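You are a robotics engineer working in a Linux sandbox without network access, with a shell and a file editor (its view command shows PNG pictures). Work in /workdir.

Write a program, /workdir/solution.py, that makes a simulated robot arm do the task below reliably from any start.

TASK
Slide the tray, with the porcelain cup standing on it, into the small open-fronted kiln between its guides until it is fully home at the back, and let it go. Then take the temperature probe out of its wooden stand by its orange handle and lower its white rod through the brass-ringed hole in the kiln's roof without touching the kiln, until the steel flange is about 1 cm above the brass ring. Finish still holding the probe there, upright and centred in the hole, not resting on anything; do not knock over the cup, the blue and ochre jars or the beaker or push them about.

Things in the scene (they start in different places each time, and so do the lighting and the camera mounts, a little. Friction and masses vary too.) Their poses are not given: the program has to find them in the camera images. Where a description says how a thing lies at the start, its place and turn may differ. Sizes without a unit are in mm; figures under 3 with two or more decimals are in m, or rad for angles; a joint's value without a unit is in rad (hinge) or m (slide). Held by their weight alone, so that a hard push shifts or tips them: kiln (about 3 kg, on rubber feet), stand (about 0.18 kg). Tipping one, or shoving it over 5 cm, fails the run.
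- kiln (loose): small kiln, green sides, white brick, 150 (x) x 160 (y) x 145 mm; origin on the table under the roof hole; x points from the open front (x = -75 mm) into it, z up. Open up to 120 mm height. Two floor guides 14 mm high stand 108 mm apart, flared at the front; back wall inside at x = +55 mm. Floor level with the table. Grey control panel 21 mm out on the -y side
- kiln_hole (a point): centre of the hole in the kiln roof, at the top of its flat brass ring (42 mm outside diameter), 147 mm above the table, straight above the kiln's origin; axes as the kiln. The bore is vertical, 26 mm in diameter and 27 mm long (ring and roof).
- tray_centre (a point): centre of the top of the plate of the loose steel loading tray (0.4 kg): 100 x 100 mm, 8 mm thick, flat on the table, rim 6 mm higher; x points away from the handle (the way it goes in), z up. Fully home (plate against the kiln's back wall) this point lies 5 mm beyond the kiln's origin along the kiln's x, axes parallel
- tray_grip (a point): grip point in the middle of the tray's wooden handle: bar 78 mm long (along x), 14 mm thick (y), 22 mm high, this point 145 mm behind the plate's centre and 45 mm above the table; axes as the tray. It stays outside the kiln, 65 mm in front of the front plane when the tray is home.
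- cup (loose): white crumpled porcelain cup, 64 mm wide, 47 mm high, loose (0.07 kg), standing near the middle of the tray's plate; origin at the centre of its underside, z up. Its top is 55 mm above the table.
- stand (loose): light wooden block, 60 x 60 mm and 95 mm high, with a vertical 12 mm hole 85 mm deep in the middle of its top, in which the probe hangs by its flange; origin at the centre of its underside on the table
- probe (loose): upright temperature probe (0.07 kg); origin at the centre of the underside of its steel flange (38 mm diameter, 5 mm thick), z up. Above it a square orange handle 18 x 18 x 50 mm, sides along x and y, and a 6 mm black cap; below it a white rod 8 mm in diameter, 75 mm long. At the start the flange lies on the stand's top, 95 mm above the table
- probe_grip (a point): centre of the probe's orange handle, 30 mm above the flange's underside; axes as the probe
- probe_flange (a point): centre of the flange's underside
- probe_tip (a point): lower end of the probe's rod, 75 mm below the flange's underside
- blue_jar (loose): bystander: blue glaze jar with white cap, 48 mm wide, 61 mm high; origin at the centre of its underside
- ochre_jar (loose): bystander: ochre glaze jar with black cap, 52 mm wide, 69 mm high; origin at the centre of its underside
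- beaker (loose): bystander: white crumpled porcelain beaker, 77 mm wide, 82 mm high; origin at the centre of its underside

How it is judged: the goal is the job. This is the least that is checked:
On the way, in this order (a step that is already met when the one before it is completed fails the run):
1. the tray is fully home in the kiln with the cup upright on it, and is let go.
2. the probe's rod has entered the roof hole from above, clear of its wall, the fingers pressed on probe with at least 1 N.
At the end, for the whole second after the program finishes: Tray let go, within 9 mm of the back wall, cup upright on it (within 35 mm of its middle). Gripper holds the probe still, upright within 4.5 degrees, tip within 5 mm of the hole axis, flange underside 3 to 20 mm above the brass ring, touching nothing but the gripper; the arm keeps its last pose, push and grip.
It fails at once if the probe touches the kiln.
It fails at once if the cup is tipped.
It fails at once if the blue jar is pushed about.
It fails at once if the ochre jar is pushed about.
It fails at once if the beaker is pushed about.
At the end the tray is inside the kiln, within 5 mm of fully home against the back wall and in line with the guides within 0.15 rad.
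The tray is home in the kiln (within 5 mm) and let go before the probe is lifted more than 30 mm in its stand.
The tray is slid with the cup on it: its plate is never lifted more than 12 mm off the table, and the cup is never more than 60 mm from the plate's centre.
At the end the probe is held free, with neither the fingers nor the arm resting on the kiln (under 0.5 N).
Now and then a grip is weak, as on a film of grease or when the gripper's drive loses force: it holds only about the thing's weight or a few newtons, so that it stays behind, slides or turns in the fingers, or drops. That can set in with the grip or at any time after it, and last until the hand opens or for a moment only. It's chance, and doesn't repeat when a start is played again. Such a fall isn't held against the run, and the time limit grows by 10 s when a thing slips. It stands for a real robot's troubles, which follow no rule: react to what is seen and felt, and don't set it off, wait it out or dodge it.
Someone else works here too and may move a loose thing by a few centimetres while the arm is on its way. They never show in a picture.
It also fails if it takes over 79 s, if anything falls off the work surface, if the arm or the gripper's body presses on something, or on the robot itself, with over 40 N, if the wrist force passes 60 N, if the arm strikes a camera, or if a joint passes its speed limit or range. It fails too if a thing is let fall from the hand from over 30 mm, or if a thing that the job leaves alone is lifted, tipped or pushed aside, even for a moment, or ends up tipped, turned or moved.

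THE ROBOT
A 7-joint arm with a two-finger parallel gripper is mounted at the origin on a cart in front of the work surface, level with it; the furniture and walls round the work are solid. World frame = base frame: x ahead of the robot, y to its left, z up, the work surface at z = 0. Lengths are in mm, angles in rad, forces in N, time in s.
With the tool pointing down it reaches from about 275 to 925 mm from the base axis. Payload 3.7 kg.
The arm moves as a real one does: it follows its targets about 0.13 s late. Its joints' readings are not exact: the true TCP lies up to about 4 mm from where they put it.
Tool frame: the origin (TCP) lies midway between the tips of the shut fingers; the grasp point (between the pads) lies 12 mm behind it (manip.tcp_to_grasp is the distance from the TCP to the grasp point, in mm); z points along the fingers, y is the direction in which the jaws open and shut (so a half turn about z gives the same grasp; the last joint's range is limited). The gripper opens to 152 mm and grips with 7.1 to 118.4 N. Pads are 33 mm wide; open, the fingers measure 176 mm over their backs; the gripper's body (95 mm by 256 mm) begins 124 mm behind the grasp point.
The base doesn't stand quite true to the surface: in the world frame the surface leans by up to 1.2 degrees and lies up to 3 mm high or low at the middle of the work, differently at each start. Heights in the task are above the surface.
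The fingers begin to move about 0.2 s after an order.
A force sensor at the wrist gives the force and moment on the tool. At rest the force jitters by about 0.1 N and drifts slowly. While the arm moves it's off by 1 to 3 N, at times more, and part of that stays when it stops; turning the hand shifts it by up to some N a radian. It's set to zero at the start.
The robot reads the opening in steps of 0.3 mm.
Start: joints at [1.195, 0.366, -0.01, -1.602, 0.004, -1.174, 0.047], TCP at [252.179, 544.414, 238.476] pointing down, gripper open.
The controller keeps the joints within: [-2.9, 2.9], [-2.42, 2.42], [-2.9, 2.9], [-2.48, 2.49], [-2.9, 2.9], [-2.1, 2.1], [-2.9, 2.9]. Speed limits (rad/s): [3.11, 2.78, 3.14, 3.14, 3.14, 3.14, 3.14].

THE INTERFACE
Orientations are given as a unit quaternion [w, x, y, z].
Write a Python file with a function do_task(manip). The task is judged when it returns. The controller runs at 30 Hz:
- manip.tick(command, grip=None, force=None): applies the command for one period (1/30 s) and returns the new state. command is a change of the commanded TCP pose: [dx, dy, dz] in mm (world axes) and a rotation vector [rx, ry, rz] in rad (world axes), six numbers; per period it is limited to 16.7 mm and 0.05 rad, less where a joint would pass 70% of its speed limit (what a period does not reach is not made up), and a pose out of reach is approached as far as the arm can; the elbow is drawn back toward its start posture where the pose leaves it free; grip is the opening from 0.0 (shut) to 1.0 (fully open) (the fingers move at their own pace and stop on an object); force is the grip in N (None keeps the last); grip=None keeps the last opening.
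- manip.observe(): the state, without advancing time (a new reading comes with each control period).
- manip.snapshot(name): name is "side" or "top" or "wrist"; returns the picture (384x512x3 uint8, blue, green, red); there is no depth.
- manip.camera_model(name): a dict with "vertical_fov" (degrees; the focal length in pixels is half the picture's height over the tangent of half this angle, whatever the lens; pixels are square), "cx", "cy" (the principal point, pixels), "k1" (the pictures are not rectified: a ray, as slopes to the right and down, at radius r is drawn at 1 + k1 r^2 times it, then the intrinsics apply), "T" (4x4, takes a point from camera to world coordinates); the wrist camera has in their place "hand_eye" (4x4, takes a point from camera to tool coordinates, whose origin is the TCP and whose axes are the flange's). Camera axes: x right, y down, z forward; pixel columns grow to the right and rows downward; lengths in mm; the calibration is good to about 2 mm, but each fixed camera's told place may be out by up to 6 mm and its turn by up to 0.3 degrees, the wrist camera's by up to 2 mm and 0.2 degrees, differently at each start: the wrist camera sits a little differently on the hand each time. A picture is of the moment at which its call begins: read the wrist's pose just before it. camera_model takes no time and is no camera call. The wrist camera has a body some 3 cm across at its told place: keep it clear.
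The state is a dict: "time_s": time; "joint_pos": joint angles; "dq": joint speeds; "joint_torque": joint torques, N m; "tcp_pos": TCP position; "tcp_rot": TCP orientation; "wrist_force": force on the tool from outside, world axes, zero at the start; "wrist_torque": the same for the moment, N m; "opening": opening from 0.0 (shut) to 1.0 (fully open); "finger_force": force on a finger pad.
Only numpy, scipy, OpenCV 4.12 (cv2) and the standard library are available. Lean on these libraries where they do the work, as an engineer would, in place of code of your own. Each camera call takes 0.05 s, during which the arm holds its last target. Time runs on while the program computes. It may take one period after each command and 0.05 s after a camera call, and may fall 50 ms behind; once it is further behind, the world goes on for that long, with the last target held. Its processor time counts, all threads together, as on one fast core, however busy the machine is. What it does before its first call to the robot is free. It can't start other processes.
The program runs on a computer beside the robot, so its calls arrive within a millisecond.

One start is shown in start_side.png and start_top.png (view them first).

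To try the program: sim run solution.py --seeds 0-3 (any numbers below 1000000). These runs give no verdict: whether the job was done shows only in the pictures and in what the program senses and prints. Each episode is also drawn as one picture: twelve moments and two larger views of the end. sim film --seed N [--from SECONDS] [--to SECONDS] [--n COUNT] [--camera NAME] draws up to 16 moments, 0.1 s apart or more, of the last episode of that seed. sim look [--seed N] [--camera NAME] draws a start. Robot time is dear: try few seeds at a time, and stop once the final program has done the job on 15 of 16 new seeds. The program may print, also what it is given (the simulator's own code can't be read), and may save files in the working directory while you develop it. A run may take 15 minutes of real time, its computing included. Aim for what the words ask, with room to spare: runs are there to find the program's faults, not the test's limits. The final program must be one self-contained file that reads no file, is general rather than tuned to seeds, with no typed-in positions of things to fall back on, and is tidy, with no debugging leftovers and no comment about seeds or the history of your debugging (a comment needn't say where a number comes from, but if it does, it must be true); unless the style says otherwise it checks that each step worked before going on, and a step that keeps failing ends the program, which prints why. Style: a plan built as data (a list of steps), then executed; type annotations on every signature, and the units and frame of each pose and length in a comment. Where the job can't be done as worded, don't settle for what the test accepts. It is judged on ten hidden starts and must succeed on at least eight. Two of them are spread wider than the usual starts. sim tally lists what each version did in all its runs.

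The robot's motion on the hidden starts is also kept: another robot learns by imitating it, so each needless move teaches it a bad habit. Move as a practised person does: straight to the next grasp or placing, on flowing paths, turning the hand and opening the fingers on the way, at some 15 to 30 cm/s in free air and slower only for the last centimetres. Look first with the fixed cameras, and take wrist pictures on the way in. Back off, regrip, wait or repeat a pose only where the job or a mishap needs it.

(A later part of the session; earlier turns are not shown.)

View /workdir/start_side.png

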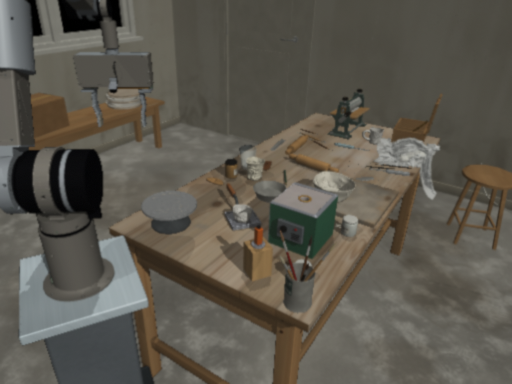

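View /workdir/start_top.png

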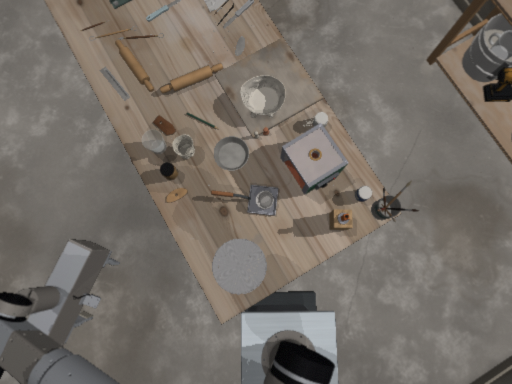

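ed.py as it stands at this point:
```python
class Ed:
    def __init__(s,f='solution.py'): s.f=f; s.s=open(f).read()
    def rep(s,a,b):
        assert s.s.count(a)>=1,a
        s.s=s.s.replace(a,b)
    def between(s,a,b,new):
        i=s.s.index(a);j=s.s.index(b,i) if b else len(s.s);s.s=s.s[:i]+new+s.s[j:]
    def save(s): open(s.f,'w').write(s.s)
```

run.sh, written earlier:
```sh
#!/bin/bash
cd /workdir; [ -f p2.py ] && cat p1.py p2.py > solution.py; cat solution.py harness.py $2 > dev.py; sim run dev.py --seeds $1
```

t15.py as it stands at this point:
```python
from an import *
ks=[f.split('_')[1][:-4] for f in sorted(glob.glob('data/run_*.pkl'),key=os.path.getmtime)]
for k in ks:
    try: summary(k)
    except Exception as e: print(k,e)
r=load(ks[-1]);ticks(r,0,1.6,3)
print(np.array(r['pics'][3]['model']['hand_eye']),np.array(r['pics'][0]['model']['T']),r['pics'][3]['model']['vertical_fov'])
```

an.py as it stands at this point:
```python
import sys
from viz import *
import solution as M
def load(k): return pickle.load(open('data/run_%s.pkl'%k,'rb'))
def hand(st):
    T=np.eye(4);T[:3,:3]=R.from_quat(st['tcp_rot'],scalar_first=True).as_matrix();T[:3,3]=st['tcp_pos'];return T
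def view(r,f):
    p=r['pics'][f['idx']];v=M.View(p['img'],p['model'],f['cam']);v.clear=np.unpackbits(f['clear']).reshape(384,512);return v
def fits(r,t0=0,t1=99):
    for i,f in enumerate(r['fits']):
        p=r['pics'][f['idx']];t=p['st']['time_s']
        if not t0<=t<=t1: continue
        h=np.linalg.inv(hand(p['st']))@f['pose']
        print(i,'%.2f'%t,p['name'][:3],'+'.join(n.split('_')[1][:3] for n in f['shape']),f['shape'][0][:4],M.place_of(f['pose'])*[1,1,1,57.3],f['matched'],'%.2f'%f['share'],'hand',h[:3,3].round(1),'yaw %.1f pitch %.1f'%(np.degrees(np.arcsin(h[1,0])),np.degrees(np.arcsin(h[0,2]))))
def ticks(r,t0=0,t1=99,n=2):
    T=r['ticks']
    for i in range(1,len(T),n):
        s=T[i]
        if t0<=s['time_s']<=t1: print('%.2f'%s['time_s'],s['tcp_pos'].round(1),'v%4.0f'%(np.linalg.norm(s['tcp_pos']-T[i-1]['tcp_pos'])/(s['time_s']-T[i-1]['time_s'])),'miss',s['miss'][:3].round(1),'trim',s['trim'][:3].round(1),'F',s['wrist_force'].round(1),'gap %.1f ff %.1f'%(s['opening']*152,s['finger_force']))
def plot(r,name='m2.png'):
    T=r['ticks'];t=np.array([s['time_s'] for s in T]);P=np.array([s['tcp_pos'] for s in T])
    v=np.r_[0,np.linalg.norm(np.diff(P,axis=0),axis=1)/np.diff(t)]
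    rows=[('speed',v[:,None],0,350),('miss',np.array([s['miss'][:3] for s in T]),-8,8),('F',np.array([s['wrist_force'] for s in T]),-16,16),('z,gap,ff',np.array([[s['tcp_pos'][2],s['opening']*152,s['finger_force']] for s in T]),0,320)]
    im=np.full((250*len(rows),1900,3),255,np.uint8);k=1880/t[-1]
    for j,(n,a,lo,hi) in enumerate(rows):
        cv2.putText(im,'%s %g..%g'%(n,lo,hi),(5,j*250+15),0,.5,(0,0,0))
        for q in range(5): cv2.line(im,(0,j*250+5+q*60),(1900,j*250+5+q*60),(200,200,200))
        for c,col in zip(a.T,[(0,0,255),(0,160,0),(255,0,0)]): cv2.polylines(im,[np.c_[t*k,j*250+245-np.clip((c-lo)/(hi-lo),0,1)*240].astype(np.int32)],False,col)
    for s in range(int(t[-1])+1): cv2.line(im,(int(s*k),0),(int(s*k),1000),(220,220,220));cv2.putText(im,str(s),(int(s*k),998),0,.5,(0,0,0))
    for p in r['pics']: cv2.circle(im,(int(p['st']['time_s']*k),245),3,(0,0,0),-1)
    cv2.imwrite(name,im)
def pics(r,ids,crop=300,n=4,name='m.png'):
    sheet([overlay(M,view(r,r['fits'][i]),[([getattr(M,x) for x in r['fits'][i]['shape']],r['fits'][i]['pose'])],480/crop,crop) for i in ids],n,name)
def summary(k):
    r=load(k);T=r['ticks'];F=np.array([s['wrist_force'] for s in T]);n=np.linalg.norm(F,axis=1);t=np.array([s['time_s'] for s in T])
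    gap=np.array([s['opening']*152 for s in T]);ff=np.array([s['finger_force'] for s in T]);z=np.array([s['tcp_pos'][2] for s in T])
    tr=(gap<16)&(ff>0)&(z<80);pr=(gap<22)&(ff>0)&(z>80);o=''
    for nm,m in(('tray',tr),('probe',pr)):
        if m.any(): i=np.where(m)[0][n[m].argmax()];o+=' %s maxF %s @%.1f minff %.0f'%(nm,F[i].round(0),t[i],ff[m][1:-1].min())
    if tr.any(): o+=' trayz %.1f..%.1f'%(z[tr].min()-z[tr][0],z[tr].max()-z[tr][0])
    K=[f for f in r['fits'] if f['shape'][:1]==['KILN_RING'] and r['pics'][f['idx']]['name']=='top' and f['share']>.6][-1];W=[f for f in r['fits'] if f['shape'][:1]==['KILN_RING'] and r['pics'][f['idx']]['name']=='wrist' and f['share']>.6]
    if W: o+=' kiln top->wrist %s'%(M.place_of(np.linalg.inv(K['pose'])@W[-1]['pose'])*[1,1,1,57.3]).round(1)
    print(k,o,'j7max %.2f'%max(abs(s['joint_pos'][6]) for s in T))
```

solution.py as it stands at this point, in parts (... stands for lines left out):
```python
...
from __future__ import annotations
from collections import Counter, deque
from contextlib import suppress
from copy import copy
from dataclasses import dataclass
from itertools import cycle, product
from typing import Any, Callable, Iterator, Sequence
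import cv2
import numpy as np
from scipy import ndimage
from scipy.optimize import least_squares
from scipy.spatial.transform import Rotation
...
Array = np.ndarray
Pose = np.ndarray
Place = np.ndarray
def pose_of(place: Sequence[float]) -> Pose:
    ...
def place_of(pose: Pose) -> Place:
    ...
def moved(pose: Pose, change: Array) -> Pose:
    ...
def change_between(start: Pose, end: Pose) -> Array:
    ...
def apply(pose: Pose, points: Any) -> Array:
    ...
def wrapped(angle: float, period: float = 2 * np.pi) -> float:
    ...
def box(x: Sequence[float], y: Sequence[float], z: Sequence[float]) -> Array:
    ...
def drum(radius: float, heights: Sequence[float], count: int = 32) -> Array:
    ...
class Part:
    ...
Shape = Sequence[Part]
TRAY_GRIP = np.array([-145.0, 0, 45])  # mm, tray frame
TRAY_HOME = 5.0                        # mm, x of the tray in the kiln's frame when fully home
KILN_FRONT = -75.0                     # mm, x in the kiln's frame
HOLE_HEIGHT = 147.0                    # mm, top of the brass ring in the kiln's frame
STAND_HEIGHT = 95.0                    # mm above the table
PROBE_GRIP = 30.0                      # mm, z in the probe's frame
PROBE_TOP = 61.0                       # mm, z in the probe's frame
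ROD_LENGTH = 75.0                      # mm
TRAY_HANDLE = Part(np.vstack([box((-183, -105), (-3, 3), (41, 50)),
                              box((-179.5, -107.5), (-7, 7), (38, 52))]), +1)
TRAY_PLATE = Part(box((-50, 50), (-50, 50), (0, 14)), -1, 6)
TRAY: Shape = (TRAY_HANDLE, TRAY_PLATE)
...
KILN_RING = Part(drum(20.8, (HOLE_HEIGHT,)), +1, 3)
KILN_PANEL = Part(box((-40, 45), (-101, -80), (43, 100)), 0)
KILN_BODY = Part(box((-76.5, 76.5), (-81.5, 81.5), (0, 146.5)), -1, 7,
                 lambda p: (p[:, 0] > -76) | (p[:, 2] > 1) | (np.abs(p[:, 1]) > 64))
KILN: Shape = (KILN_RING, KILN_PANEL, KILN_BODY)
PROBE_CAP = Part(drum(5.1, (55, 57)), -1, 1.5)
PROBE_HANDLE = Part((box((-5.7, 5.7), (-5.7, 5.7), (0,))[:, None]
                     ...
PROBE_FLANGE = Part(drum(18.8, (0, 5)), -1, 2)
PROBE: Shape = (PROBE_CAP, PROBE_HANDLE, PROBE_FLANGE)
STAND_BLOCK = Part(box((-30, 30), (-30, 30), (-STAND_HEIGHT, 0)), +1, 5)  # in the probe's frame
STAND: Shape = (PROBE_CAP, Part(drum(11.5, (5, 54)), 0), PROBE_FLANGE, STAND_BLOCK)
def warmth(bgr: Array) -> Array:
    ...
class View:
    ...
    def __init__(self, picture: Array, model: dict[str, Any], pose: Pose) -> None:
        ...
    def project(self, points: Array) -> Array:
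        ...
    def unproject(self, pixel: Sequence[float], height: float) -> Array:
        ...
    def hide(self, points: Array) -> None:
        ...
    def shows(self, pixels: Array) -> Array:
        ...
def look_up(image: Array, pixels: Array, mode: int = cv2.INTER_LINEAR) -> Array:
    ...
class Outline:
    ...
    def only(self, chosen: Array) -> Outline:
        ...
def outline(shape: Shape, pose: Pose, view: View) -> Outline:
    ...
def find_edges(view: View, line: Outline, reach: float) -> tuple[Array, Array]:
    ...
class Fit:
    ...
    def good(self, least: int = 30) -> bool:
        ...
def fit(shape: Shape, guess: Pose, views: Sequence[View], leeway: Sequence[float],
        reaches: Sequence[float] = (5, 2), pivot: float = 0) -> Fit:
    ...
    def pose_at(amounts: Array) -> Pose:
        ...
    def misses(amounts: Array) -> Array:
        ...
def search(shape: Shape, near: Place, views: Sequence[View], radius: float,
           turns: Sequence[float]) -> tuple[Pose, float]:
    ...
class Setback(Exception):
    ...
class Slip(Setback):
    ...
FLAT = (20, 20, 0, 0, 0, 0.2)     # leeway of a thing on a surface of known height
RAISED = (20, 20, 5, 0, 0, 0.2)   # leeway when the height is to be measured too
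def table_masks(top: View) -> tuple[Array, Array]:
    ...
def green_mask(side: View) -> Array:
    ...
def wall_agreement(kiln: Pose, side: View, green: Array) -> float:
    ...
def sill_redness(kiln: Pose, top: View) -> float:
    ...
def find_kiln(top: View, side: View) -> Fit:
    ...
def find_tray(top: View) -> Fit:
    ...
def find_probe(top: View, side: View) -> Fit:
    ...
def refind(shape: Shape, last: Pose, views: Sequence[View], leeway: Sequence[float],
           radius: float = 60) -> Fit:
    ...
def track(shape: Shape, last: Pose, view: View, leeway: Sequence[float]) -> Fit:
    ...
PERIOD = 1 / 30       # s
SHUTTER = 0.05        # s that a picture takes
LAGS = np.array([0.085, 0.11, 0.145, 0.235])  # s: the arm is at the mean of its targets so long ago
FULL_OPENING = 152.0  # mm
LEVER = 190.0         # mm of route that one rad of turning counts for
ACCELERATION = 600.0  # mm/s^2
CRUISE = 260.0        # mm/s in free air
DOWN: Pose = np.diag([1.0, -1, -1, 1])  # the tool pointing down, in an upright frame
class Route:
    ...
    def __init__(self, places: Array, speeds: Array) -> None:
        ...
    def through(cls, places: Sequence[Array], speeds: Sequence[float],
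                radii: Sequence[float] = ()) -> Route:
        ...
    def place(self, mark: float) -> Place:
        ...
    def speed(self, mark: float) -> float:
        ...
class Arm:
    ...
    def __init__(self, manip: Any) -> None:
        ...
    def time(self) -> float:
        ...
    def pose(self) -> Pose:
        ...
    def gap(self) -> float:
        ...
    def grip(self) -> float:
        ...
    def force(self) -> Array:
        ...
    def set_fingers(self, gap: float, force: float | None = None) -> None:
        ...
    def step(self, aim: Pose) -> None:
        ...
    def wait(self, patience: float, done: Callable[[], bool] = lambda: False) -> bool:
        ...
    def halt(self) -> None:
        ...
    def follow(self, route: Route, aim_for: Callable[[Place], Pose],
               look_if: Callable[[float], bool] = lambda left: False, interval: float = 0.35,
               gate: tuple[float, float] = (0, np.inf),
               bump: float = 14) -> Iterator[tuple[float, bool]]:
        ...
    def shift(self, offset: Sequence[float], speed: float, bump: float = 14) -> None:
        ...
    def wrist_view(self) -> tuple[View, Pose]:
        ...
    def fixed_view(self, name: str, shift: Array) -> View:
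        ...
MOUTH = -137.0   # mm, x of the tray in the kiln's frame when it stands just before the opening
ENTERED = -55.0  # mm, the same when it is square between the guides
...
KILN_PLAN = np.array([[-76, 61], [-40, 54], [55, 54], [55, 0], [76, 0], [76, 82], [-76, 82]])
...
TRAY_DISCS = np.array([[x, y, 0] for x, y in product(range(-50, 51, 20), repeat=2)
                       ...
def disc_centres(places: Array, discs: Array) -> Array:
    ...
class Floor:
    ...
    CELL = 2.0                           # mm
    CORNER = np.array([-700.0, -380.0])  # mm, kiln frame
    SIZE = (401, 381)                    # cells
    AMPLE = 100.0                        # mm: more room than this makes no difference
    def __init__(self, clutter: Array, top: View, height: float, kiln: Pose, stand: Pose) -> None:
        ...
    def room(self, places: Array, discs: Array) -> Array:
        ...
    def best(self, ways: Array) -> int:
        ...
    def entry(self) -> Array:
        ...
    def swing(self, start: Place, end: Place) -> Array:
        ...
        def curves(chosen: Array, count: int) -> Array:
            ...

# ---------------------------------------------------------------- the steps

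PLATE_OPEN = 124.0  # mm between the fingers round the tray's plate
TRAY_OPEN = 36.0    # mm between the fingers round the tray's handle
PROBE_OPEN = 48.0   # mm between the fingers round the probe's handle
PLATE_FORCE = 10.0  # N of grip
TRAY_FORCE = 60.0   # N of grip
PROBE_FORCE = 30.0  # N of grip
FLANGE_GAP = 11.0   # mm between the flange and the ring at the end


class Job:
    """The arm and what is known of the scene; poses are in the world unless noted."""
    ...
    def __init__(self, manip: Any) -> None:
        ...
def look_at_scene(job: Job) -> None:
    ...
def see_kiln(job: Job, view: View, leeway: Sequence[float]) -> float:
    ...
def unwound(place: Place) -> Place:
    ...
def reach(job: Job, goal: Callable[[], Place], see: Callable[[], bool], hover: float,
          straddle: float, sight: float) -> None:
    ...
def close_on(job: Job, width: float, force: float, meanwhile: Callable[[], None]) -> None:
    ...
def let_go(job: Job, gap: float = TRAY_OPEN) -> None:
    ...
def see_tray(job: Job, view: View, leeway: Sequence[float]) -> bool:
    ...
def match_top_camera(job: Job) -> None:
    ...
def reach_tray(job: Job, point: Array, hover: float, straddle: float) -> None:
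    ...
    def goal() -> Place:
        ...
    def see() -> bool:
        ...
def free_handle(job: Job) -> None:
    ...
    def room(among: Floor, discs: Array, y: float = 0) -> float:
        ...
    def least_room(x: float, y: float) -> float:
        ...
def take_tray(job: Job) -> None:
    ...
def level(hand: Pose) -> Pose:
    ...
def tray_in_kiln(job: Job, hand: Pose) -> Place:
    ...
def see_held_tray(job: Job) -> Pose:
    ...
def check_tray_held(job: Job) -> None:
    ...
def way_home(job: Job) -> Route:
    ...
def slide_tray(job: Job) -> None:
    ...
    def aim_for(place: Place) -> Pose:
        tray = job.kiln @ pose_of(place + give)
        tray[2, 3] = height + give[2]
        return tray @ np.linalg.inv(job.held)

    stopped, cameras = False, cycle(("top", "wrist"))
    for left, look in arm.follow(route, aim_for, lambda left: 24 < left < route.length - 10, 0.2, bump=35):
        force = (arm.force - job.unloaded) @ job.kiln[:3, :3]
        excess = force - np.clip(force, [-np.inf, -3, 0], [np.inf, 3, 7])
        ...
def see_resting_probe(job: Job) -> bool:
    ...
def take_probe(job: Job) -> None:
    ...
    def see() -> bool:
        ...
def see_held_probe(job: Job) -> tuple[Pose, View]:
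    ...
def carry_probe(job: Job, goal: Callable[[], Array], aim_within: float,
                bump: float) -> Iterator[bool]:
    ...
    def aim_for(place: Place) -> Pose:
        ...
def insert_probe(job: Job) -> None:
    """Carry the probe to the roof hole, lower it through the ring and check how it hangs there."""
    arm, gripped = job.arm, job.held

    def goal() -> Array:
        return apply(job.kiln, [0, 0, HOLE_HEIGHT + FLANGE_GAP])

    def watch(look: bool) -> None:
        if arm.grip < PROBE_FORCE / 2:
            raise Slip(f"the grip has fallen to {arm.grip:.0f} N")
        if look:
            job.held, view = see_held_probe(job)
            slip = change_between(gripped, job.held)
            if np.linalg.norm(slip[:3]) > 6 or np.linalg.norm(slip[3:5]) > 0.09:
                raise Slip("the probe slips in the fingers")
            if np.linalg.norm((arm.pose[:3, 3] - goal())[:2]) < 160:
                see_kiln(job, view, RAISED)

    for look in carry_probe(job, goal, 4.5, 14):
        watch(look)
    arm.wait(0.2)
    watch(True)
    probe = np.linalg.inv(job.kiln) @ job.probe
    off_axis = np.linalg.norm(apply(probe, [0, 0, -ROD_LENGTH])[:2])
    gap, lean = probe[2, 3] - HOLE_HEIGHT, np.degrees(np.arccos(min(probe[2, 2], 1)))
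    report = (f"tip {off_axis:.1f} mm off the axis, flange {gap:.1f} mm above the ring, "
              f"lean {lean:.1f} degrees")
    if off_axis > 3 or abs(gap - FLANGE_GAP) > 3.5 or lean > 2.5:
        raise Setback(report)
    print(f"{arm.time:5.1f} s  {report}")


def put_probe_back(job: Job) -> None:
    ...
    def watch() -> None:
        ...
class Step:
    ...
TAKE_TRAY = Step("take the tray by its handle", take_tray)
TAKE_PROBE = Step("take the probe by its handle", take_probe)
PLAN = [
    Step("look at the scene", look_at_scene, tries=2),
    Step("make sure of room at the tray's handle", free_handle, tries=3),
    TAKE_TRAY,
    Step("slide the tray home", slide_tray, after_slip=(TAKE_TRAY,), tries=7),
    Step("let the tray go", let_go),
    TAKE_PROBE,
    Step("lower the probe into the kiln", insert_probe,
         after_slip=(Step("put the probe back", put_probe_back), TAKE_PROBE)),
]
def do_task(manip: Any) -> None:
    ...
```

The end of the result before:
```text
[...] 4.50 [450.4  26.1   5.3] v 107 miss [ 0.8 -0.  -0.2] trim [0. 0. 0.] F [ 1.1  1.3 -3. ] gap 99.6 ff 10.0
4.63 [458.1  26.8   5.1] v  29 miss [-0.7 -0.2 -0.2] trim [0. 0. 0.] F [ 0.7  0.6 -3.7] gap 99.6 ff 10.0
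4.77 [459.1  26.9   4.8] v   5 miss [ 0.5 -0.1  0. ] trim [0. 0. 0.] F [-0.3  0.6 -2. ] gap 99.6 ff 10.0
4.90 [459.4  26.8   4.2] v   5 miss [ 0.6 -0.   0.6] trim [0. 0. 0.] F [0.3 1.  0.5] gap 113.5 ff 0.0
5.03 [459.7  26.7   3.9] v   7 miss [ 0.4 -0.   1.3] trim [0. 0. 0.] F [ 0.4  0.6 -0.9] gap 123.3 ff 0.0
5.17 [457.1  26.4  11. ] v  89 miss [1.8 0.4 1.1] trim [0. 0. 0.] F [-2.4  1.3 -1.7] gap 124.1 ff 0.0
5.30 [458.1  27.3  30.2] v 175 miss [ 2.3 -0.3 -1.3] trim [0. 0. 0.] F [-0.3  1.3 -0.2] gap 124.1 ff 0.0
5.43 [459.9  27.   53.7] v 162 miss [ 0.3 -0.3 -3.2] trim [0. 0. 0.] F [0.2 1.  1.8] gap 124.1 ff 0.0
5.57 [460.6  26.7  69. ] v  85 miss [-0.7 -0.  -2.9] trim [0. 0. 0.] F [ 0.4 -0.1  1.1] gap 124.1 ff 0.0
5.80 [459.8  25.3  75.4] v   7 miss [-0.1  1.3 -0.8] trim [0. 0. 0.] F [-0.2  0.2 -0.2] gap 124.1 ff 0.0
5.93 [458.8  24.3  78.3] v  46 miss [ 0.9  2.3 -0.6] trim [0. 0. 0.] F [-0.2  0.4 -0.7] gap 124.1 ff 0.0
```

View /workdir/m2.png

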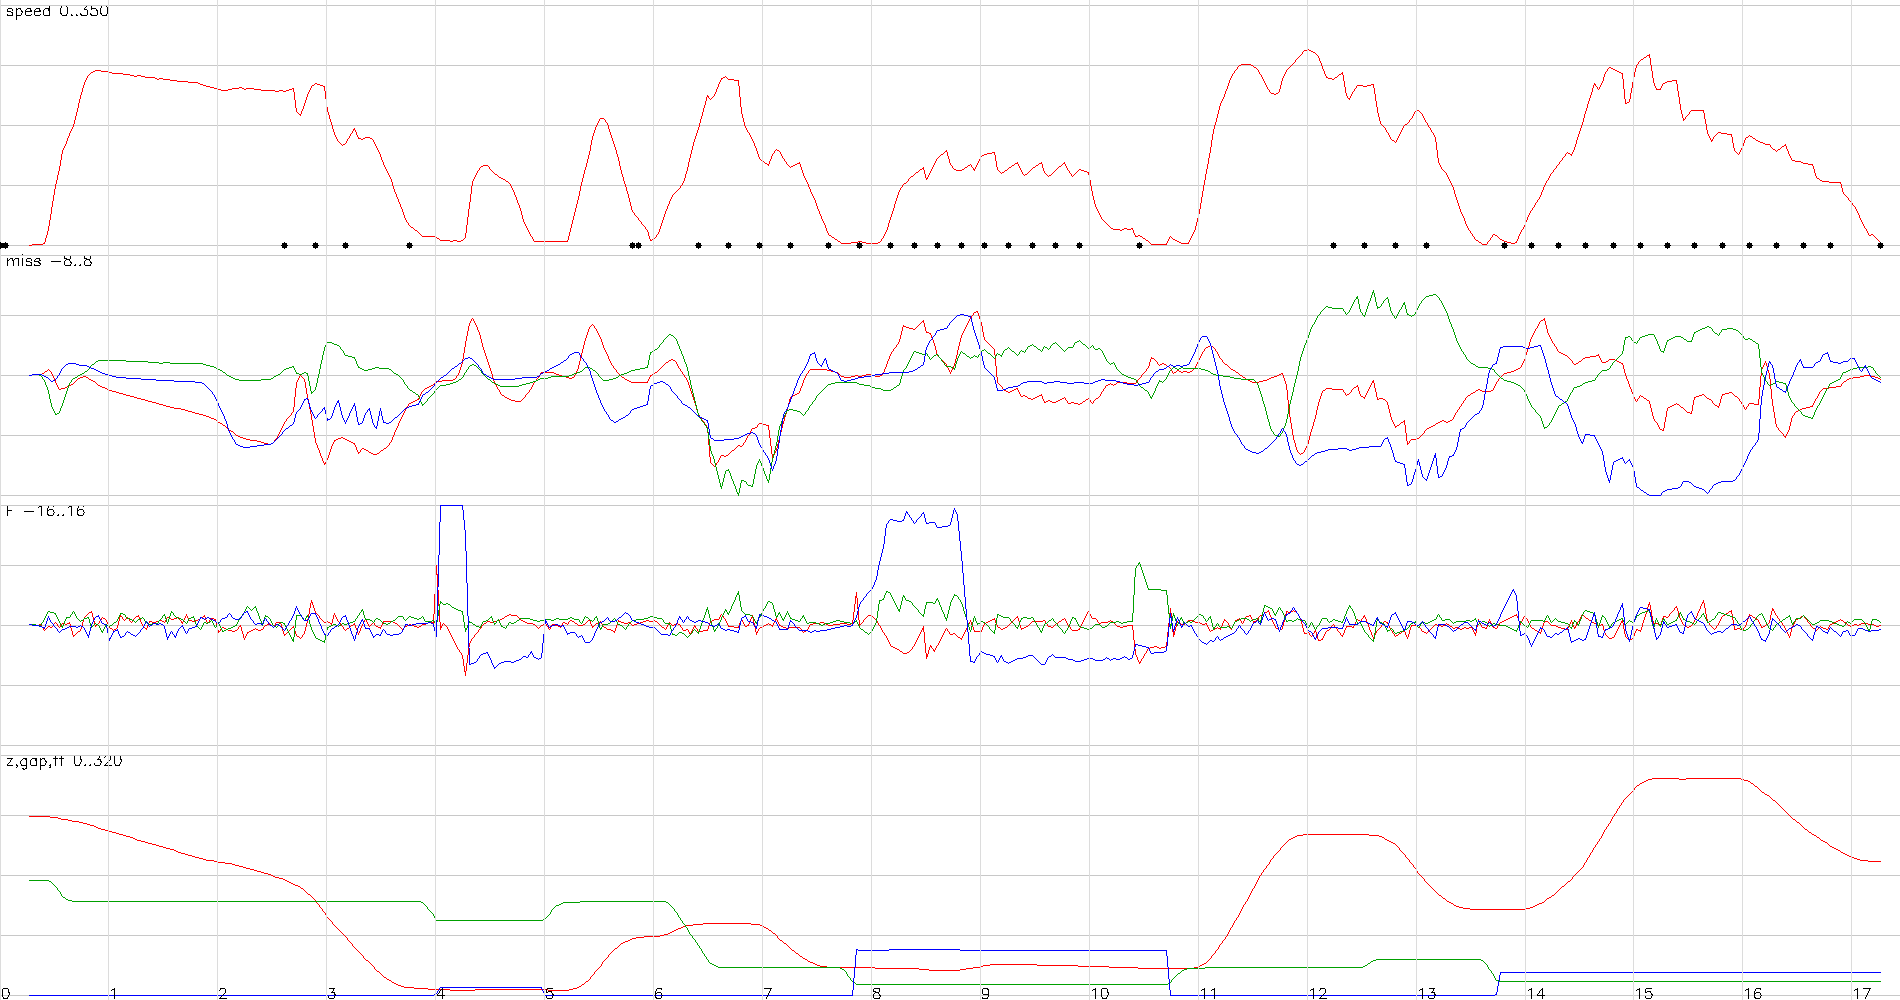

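```bash
cd /workdir && cat > t17.py <<'E'
from an import *
ks=sys.argv[1:] or [f.split('_')[1][:-4] for f in sorted(glob.glob('data/run_*.pkl'),key=os.path.getmtime)][-12:]
im=np.full((170*((len(ks)+2)//3),1800,3),255,np.uint8)
for n,k in enumerate(ks):
    T=[s for s in load(k)['ticks'] if s['opening']*152<16 and s['finger_force']>2 and s['tcp_pos'][2]<80]
    if not T: continue
    t=np.array([s['time_s'] for s in T]);t-=t[0];F=np.array([s['wrist_force'][2] for s in T]);z=np.array([s['tcp_pos'][2] for s in T]);a=np.array([s['aim'][2,3] for s in T]);m=np.array([s['miss'][2] for s in T])
    x0,y0=n%3*600,n//3*170+100
    cv2.line(im,(x0,y0),(x0+590,y0),(180,180,180));cv2.putText(im,k,(x0,y0-80),0,.5,(0,0,0))
    for c,col in((F*4,(255,0,0)),((z-z[0])*8,(0,0,255)),((a-z[0])*8,(0,170,0))): cv2.polylines(im,[np.c_[x0+t*110,y0-c].astype(np.int32)],False,col)
    print(k,'carried %.2f pressed %.2f'%((F<-3.5).mean(),(F>9).mean()),'z %.1f..%.1f'%((z-z[0]).min(),(z-z[0]).max()))
cv2.imwrite('m2.png',im)
E
OMP_NUM_THREADS=1 python t17.py
```

View /workdir/m2.png

```text
362143 carried 0.11 pressed 0.25 z -0.1..3.3
328872 carried 0.30 pressed 0.39 z -1.5..2.7
336891 carried 0.00 pressed 0.01 z -2.2..3.3
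305924 carried 0.21 pressed 0.34 z -0.1..4.5
310166 carried 0.28 pressed 0.36 z -1.6..4.2
360242 carried 0.25 pressed 0.17 z -6.2..3.0
306950 carried 0.26 pressed 0.44 z -1.6..4.6
330926 carried 0.25 pressed 0.32 z -1.5..4.7
373995 carried 0.34 pressed 0.21 z -5.1..2.7
309190 carried 0.30 pressed 0.34 z -2.0..4.6
329306 carried 0.60 pressed 0.26 z -3.1..4.3
365732 carried 0.65 pressed 0.15 z -5.7..1.6
```

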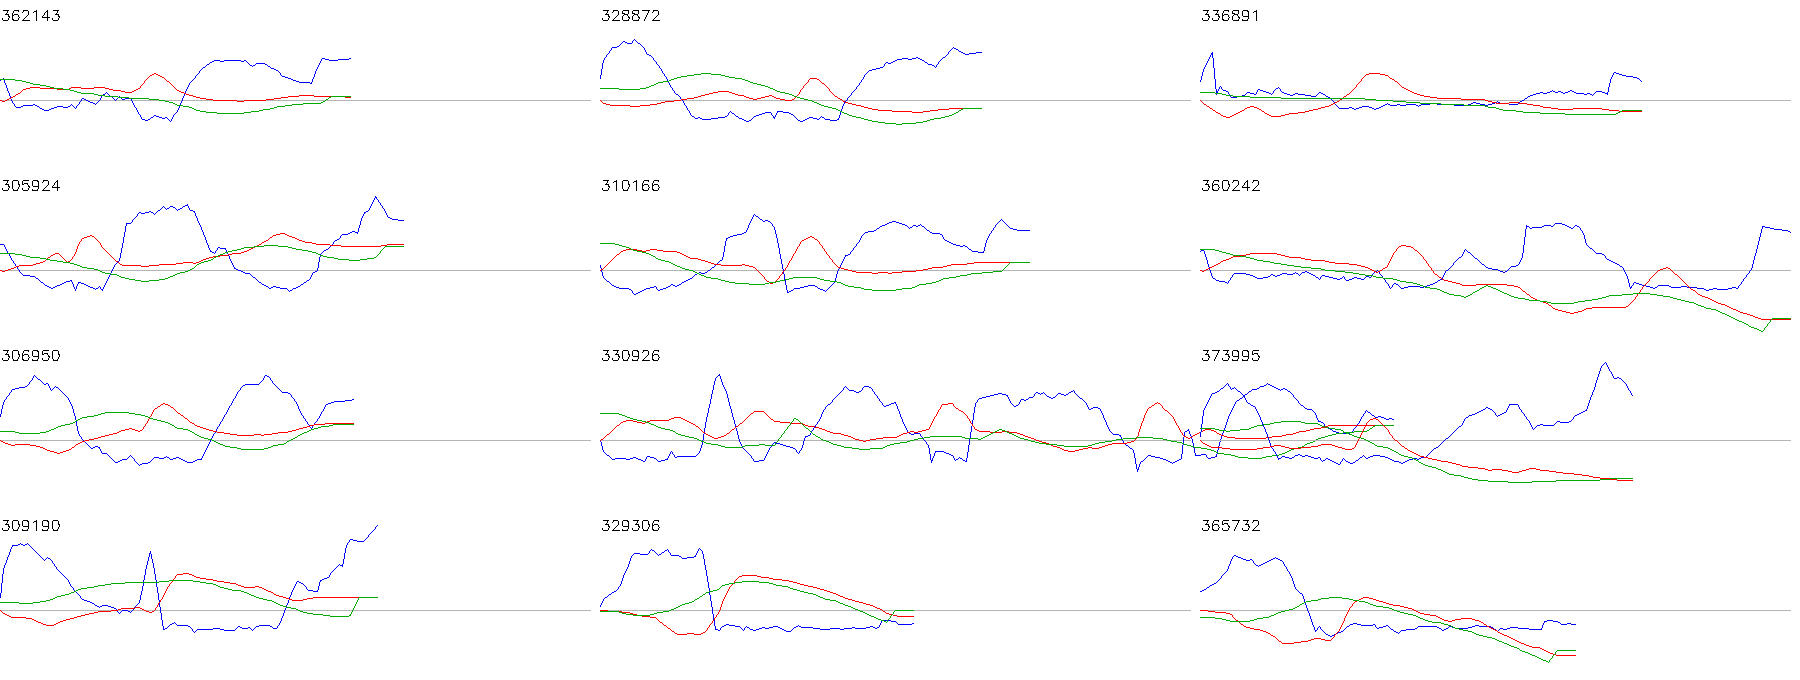

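```bash
cd /workdir && python - <<'E'
from ed import *
e=Ed()
e.rep("TRAY_FORCE = 60.0   # N of grip","TRAY_FORCE = 20.0   # N of grip: so light that the handle pivots and the plate stays down")
e.rep("[-np.inf, -3, 0], [np.inf, 3, 7]","[-np.inf, -3, -0.5], [np.inf, 3, 3]")
e.save()
E
./run.sh 20-22 | tee o.txt | grep -v 'done$'; K=$(grep key o.txt | awk '{print $2}'); OMP_NUM_THREADS=1 python t17.py $K;  OMP_NUM_THREADS=1 python -c "
from an import *
for k in '''$K'''.split():
    summary(k);r=load(k);fits(dict(r,fits=[f for f in r['fits'] if f['shape'][0][:4]=='TRAY' and r['pics'][f['idx']]['name']=='wrist']),3,9)"
```

View /workdir/m2.png

```text
seed 20: ran (14.86 s, 0.17 s of it while the program computed)
  peaks (forces smoothed over 0.04 s; joint_speed as a share of its limit): {'wrist_N': 16.52, 'joint_speed': 0.26}; upsets: ['kiln was moved 26 mm at 4.4 s']
  printed:
    key 333219
      4.8 s  slide the tray home: the kiln has been moved
     12.6 s  tip 1.5 mm off the axis, flange 12.0 mm above the ring, lean 0.3 degrees
    after hold: tip [-0.5  0. ] gap 11.7 lean 0.0
seed 21: ran (17.32 s, 0.14 s of it while the program computed)
  peaks (forces smoothed over 0.04 s; joint_speed as a share of its limit): {'wrist_N': 10.22, 'joint_speed': 0.29}
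  printed:
    key 368312
     15.0 s  tip 2.5 mm off the axis, flange 11.2 mm above the ring, lean 0.3 degrees
    after hold: tip [-0.1  0.1] gap 11.4 lean 0.1
seed 22: ran (14.91 s, 0.12 s of it while the program computed)
  peaks (forces smoothed over 0.04 s; joint_speed as a share of its limit): {'wrist_N': 10.37, 'joint_speed': 0.31}
  printed:
    key 357735
     12.6 s  tip 1.3 mm off the axis, flange 11.7 mm above the ring, lean 0.2 degrees
    after hold: tip [-0.2  0.3] gap 11.0 lean 0.0
seed 20 drawn, picture: /workdir/pics/film_47_20.png
seed 21 drawn, picture: /workdir/pics/film_47_21.png
seed 22 drawn, picture: /workdir/pics/film_47_22.png
3 run
333219 carried 0.00 pressed 0.05 z -1.6..4.1
368312 carried 0.00 pressed 0.00 z 0.0..5.2
357735 carried 0.03 pressed 0.00 z -1.6..4.8
333219  tray maxF [-6. 11. 11.] @5.9 minff 20 probe maxF [-1. -4. -1.] @10.4 minff 30 trayz -1.6..4.1 kiln top->wrist [-1.4 -0.9  5.  -0.3] j7max 1.60
3 3.61 wri HAN+PLA TRAY [563.48  61.58   1.95 -80.75] 89 0.98 hand [145.   -0.4  34.5] yaw -0.4 pitch 0.2
4 4.11 wri HAN+PLA TRAY [566.05  53.44   1.17 -70.86] 86 0.96 hand [145.3  -0.   34.5] yaw -0.2 pitch 0.2
5 4.54 wri HAN+PLA TRAY [576.41  27.77   2.19 -60.04] 89 0.98 hand [145.    0.1  34.1] yaw -0.2 pitch 0.0
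6 5.26 wri HAN+PLA TRAY [608.25 -33.45   4.42 -59.81] 64 0.97 hand [144.6   0.8  34.4] yaw -0.0 pitch 0.1
7 5.91 wri HAN+PLA TRAY [625.56 -67.43   3.35 -59.69] 42 1.00 hand [144.4   0.   33.9] yaw -0.3 pitch -0.1
368312  tray maxF [-4. 10.  2.] @8.3 minff 20 probe maxF [ 2.  1. 11.] @11.8 minff 30 trayz 0.0..5.2 kiln top->wrist [-1.9  0.9 -0.6 -0. ] j7max 2.29
2 3.02 wri HAN+PLA TRAY [ 532.49  122.84    3.14 -117.99] 93 0.98 hand [164.6   6.8 147.8] yaw 10.0 pitch -0.3
3 3.31 wri HAN+PLA TRAY [ 532.79  123.51    2.67 -117.99] 97 0.98 hand [150.5   8.5  99.2] yaw 0.9 pitch -0.3
4 4.14 wri HAN+PLA TRAY [ 531.5   124.75    2.67 -118.11] 87 0.97 hand [143.4   1.   34.3] yaw 0.1 pitch 0.4
5 4.64 wri HAN+PLA TRAY [ 543.59  107.64    5.16 -109.81] 89 0.99 hand [142.9   1.1  33.8] yaw 0.0 pitch 0.2
6 5.08 wri HAN+PLA TRAY [559.5  109.16   4.83 -88.93] 89 0.99 hand [142.9   1.1  33.6] yaw 0.1 pitch 0.1
7 5.51 wri HAN+PLA TRAY [576.82 114.83   4.67 -68.03] 89 0.99 hand [142.7   1.2  33.6] yaw 0.1 pitch 0.1
8 5.94 wri HAN+PLA TRAY [605.96 109.01   5.09 -50.68] 73 0.80 hand [142.2   0.8  33.4] yaw -0.0 pitch 0.1
9 6.38 wri HAN+PLA TRAY [626.61  89.92   5.18 -53.83] 73 0.81 hand [141.6   0.9  33.8] yaw -0.0 pitch 0.2
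10 6.81 wri HAN+PLA TRAY [639.85  66.67   4.51 -59.8 ] 69 0.77 hand [141.7   1.6  33.6] yaw 0.3 pitch 0.1
11 6.81 wri HAN+PLA TRAY [639.86  66.68   4.51 -59.79] 67 0.74 hand [141.7   1.6  33.6] yaw 0.3 pitch 0.1
12 7.24 wri HAN+PLA TRAY [655.16  45.32   4.99 -65.11] 78 0.88 hand [141.7   1.1  33.5] yaw 0.1 pitch 0.1
13 7.67 wri HAN+PLA TRAY [674.83   2.11   5.58 -67.46] 41 1.00 hand [142.2   0.4  33.6] yaw -0.2 pitch 0.1
14 8.29 wri HAN+PLA TRAY [687.51 -22.06   5.3  -66.88] 37 1.00 hand [143.5   0.1  33.3] yaw -0.3 pitch -0.0
357735  tray maxF [-7.  9.  3.] @6.0 minff 20 probe maxF [ 0.  0. -3.] @10.5 minff 30 trayz -1.6..4.8 kiln top->wrist [-2.6  0.9  2.4  0.4] j7max 1.50
3 3.49 wri HAN+PLA TRAY [553.82  58.38  -2.17 -75.45] 87 0.97 hand [145.1   1.   35.2] yaw 0.1 pitch 0.2
4 3.99 wri HAN+PLA TRAY [566.71  27.52  -3.36 -70.11] 74 0.83 hand [145.6   0.7  35.2] yaw -0.1 pitch 0.1
5 4.42 wri HAN+PLA TRAY [588.27 -32.61  -1.88 -58.24] 89 0.98 hand [145.1   0.9  34.6] yaw 0.1 pitch -0.1
6 4.86 wri HAN+PLA TRAY [618.86 -70.38   2.1  -57.53] 87 0.97 hand [143.8   0.9  35.2] yaw -0.1 pitch 0.1
7 5.29 wri HAN+PLA TRAY [ 643.95 -111.54    0.32  -57.65] 69 0.99 hand [144.3   1.   35. ] yaw 0.0 pitch 0.1
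8 6.03 wri HAN+PLA TRAY [ 667.15 -147.14   -0.27  -57.34] 43 1.00 hand [144.5  -0.   34.3] yaw -0.4 pitch -0.2
```

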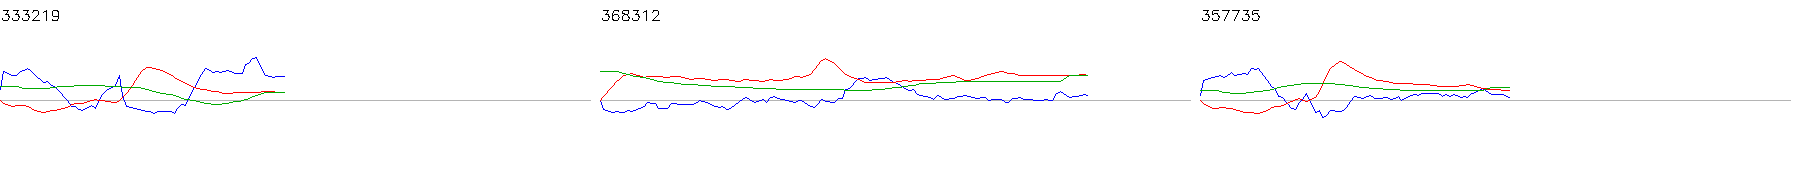

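```bash
cd /workdir && python - <<'E'
from ed import *
e=Ed()
e.rep("    arm.wait(0.2)\n","    arm.wait(0.6, lambda: np.linalg.norm((arm.aim - arm.pose)[:3, 3]) < 1.2)\n")
e.save()
E
cat > fault_base.py <<'E'

_F=dict(on=None,done=set(),t0=None,force=None)
_grip=Arm.grip
Arm.grip=property(lambda s: 5.0 if _F['on']=='felt' else _grip.fget(s))
def FAULT(s,c,g,f):
    a=_job[0].arm;j=_job[0];z=a.pose[2,3];closed=g==0 and a.gap<21
    if not closed and g!=0: _F['t0']=None
    if closed and _F['t0'] is None: _F['t0']=a.time
    if _F['on'] and g>0: _F['on']=None
    if closed and not _F['on']:
        dt=a.time-_F['t0'];hole=np.linalg.norm((a.pose-j.kiln)[:2,3])
        for m,cond in (('tray',z<80 and dt>TT),('stay',z>80 and dt>0.15),('felt',z>260 and hole<120),('hole',hole<8 and z<195),('air',z>270 and dt>1.4)):
            if m in MODES and m not in _F['done'] and cond:
                _F['on']=m;_F['done'].add(m);print('INJECT',m,'%.1f'%a.time);break
    return c,{'tray':15.2/152,'stay':19.3/152,'hole':20/152,'air':20/152}.get(_F['on'],g),f
E
(echo "MODES=('tray','stay');TT=0.9"; cat fault_base.py) > f1.py; (echo "MODES=('tray','felt','hole');TT=1.9"; cat fault_base.py) > f2.py
./run.sh 23 f1.py; ./run.sh 24 f2.py
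```

```text
seed 23: ran (22.46 s, 0.14 s of it while the program computed)
  peaks (forces smoothed over 0.04 s; joint_speed as a share of its limit): {'wrist_N': 15.45, 'joint_speed': 0.32}; upsets: ['kiln was moved 27 mm at 7.5 s']
  printed:
    key 316984
      0.0 s  look at the scene: done
      0.0 s  make sure of room at the tray's handle: done
      3.5 s  take the tray by its handle: done
    INJECT tray 4.3
      4.8 s  slide the tray home: the tray slips in the fingers
      6.1 s  take the tray by its handle: done
      8.3 s  slide the tray home: the tray has stopped 127 mm short of the back wall
     10.3 s  slide the tray home: done
     10.7 s  let the tray go: done
     13.7 s  take the probe by its handle: done
    INJECT stay 13.8
     14.1 s  lower the probe into the kiln: the grip has fallen to 0 N
     15.6 s  put the probe back: done
     16.7 s  take the probe by its handle: done
     20.2 s  tip 0.3 mm off the axis, flange 11.9 mm above the ring, lean 0.3 degrees
     20.2 s  lower the probe into the kiln: done
    after hold: tip [-0.9  0.5] gap 11.5 lean 0.1
seed 23 drawn, picture: /workdir/pics/film_48_23.png
1 run
seed 24: ran (30.07 s, 0.15 s of it while the program computed)
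  peaks (forces smoothed over 0.04 s; joint_speed as a share of its limit): {'wrist_N': 12.04, 'joint_speed': 0.29}; upsets: ['kiln was moved 35 mm at 4.7 s']
  printed:
    key 324656
      0.0 s  look at the scene: done
      0.0 s  make sure of room at the tray's handle: done
      3.7 s  take the tray by its handle: done
      5.5 s  slide the tray home: the tray has stopped 129 mm short of the back wall
    INJECT tray 5.5
      5.9 s  slide the tray home: the tray slips in the fingers
      7.0 s  take the tray by its handle: done
      9.2 s  slide the tray home: done
      9.5 s  let the tray go: done
     12.4 s  take the probe by its handle: done
     13.7 s  lower the probe into the kiln: the grip has fallen to 6 N
    INJECT felt 13.8
     16.4 s  put the probe back: done
     17.4 s  take the probe by its handle: done
    INJECT hole 20.1
     20.3 s  lower the probe into the kiln: the grip has fallen to 0 N
     21.5 s  put the probe back: done
     23.8 s  take the probe by its handle: the wrist camera does not see it where it should be
     25.0 s  take the probe by its handle: the wrist camera does not see it where it should be
     26.2 s  take the probe by its handle: the wrist camera does not see it where it should be
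     27.5 s  take the probe by its handle: the wrist camera does not see it where it should be
     28.7 s  take the probe by its handle: the wrist camera does not see it where it should be
    Giving up: 'take the probe by its handle' failed 5 times.
seed 24 drawn, picture: /workdir/pics/film_49_24.png
1 run
```

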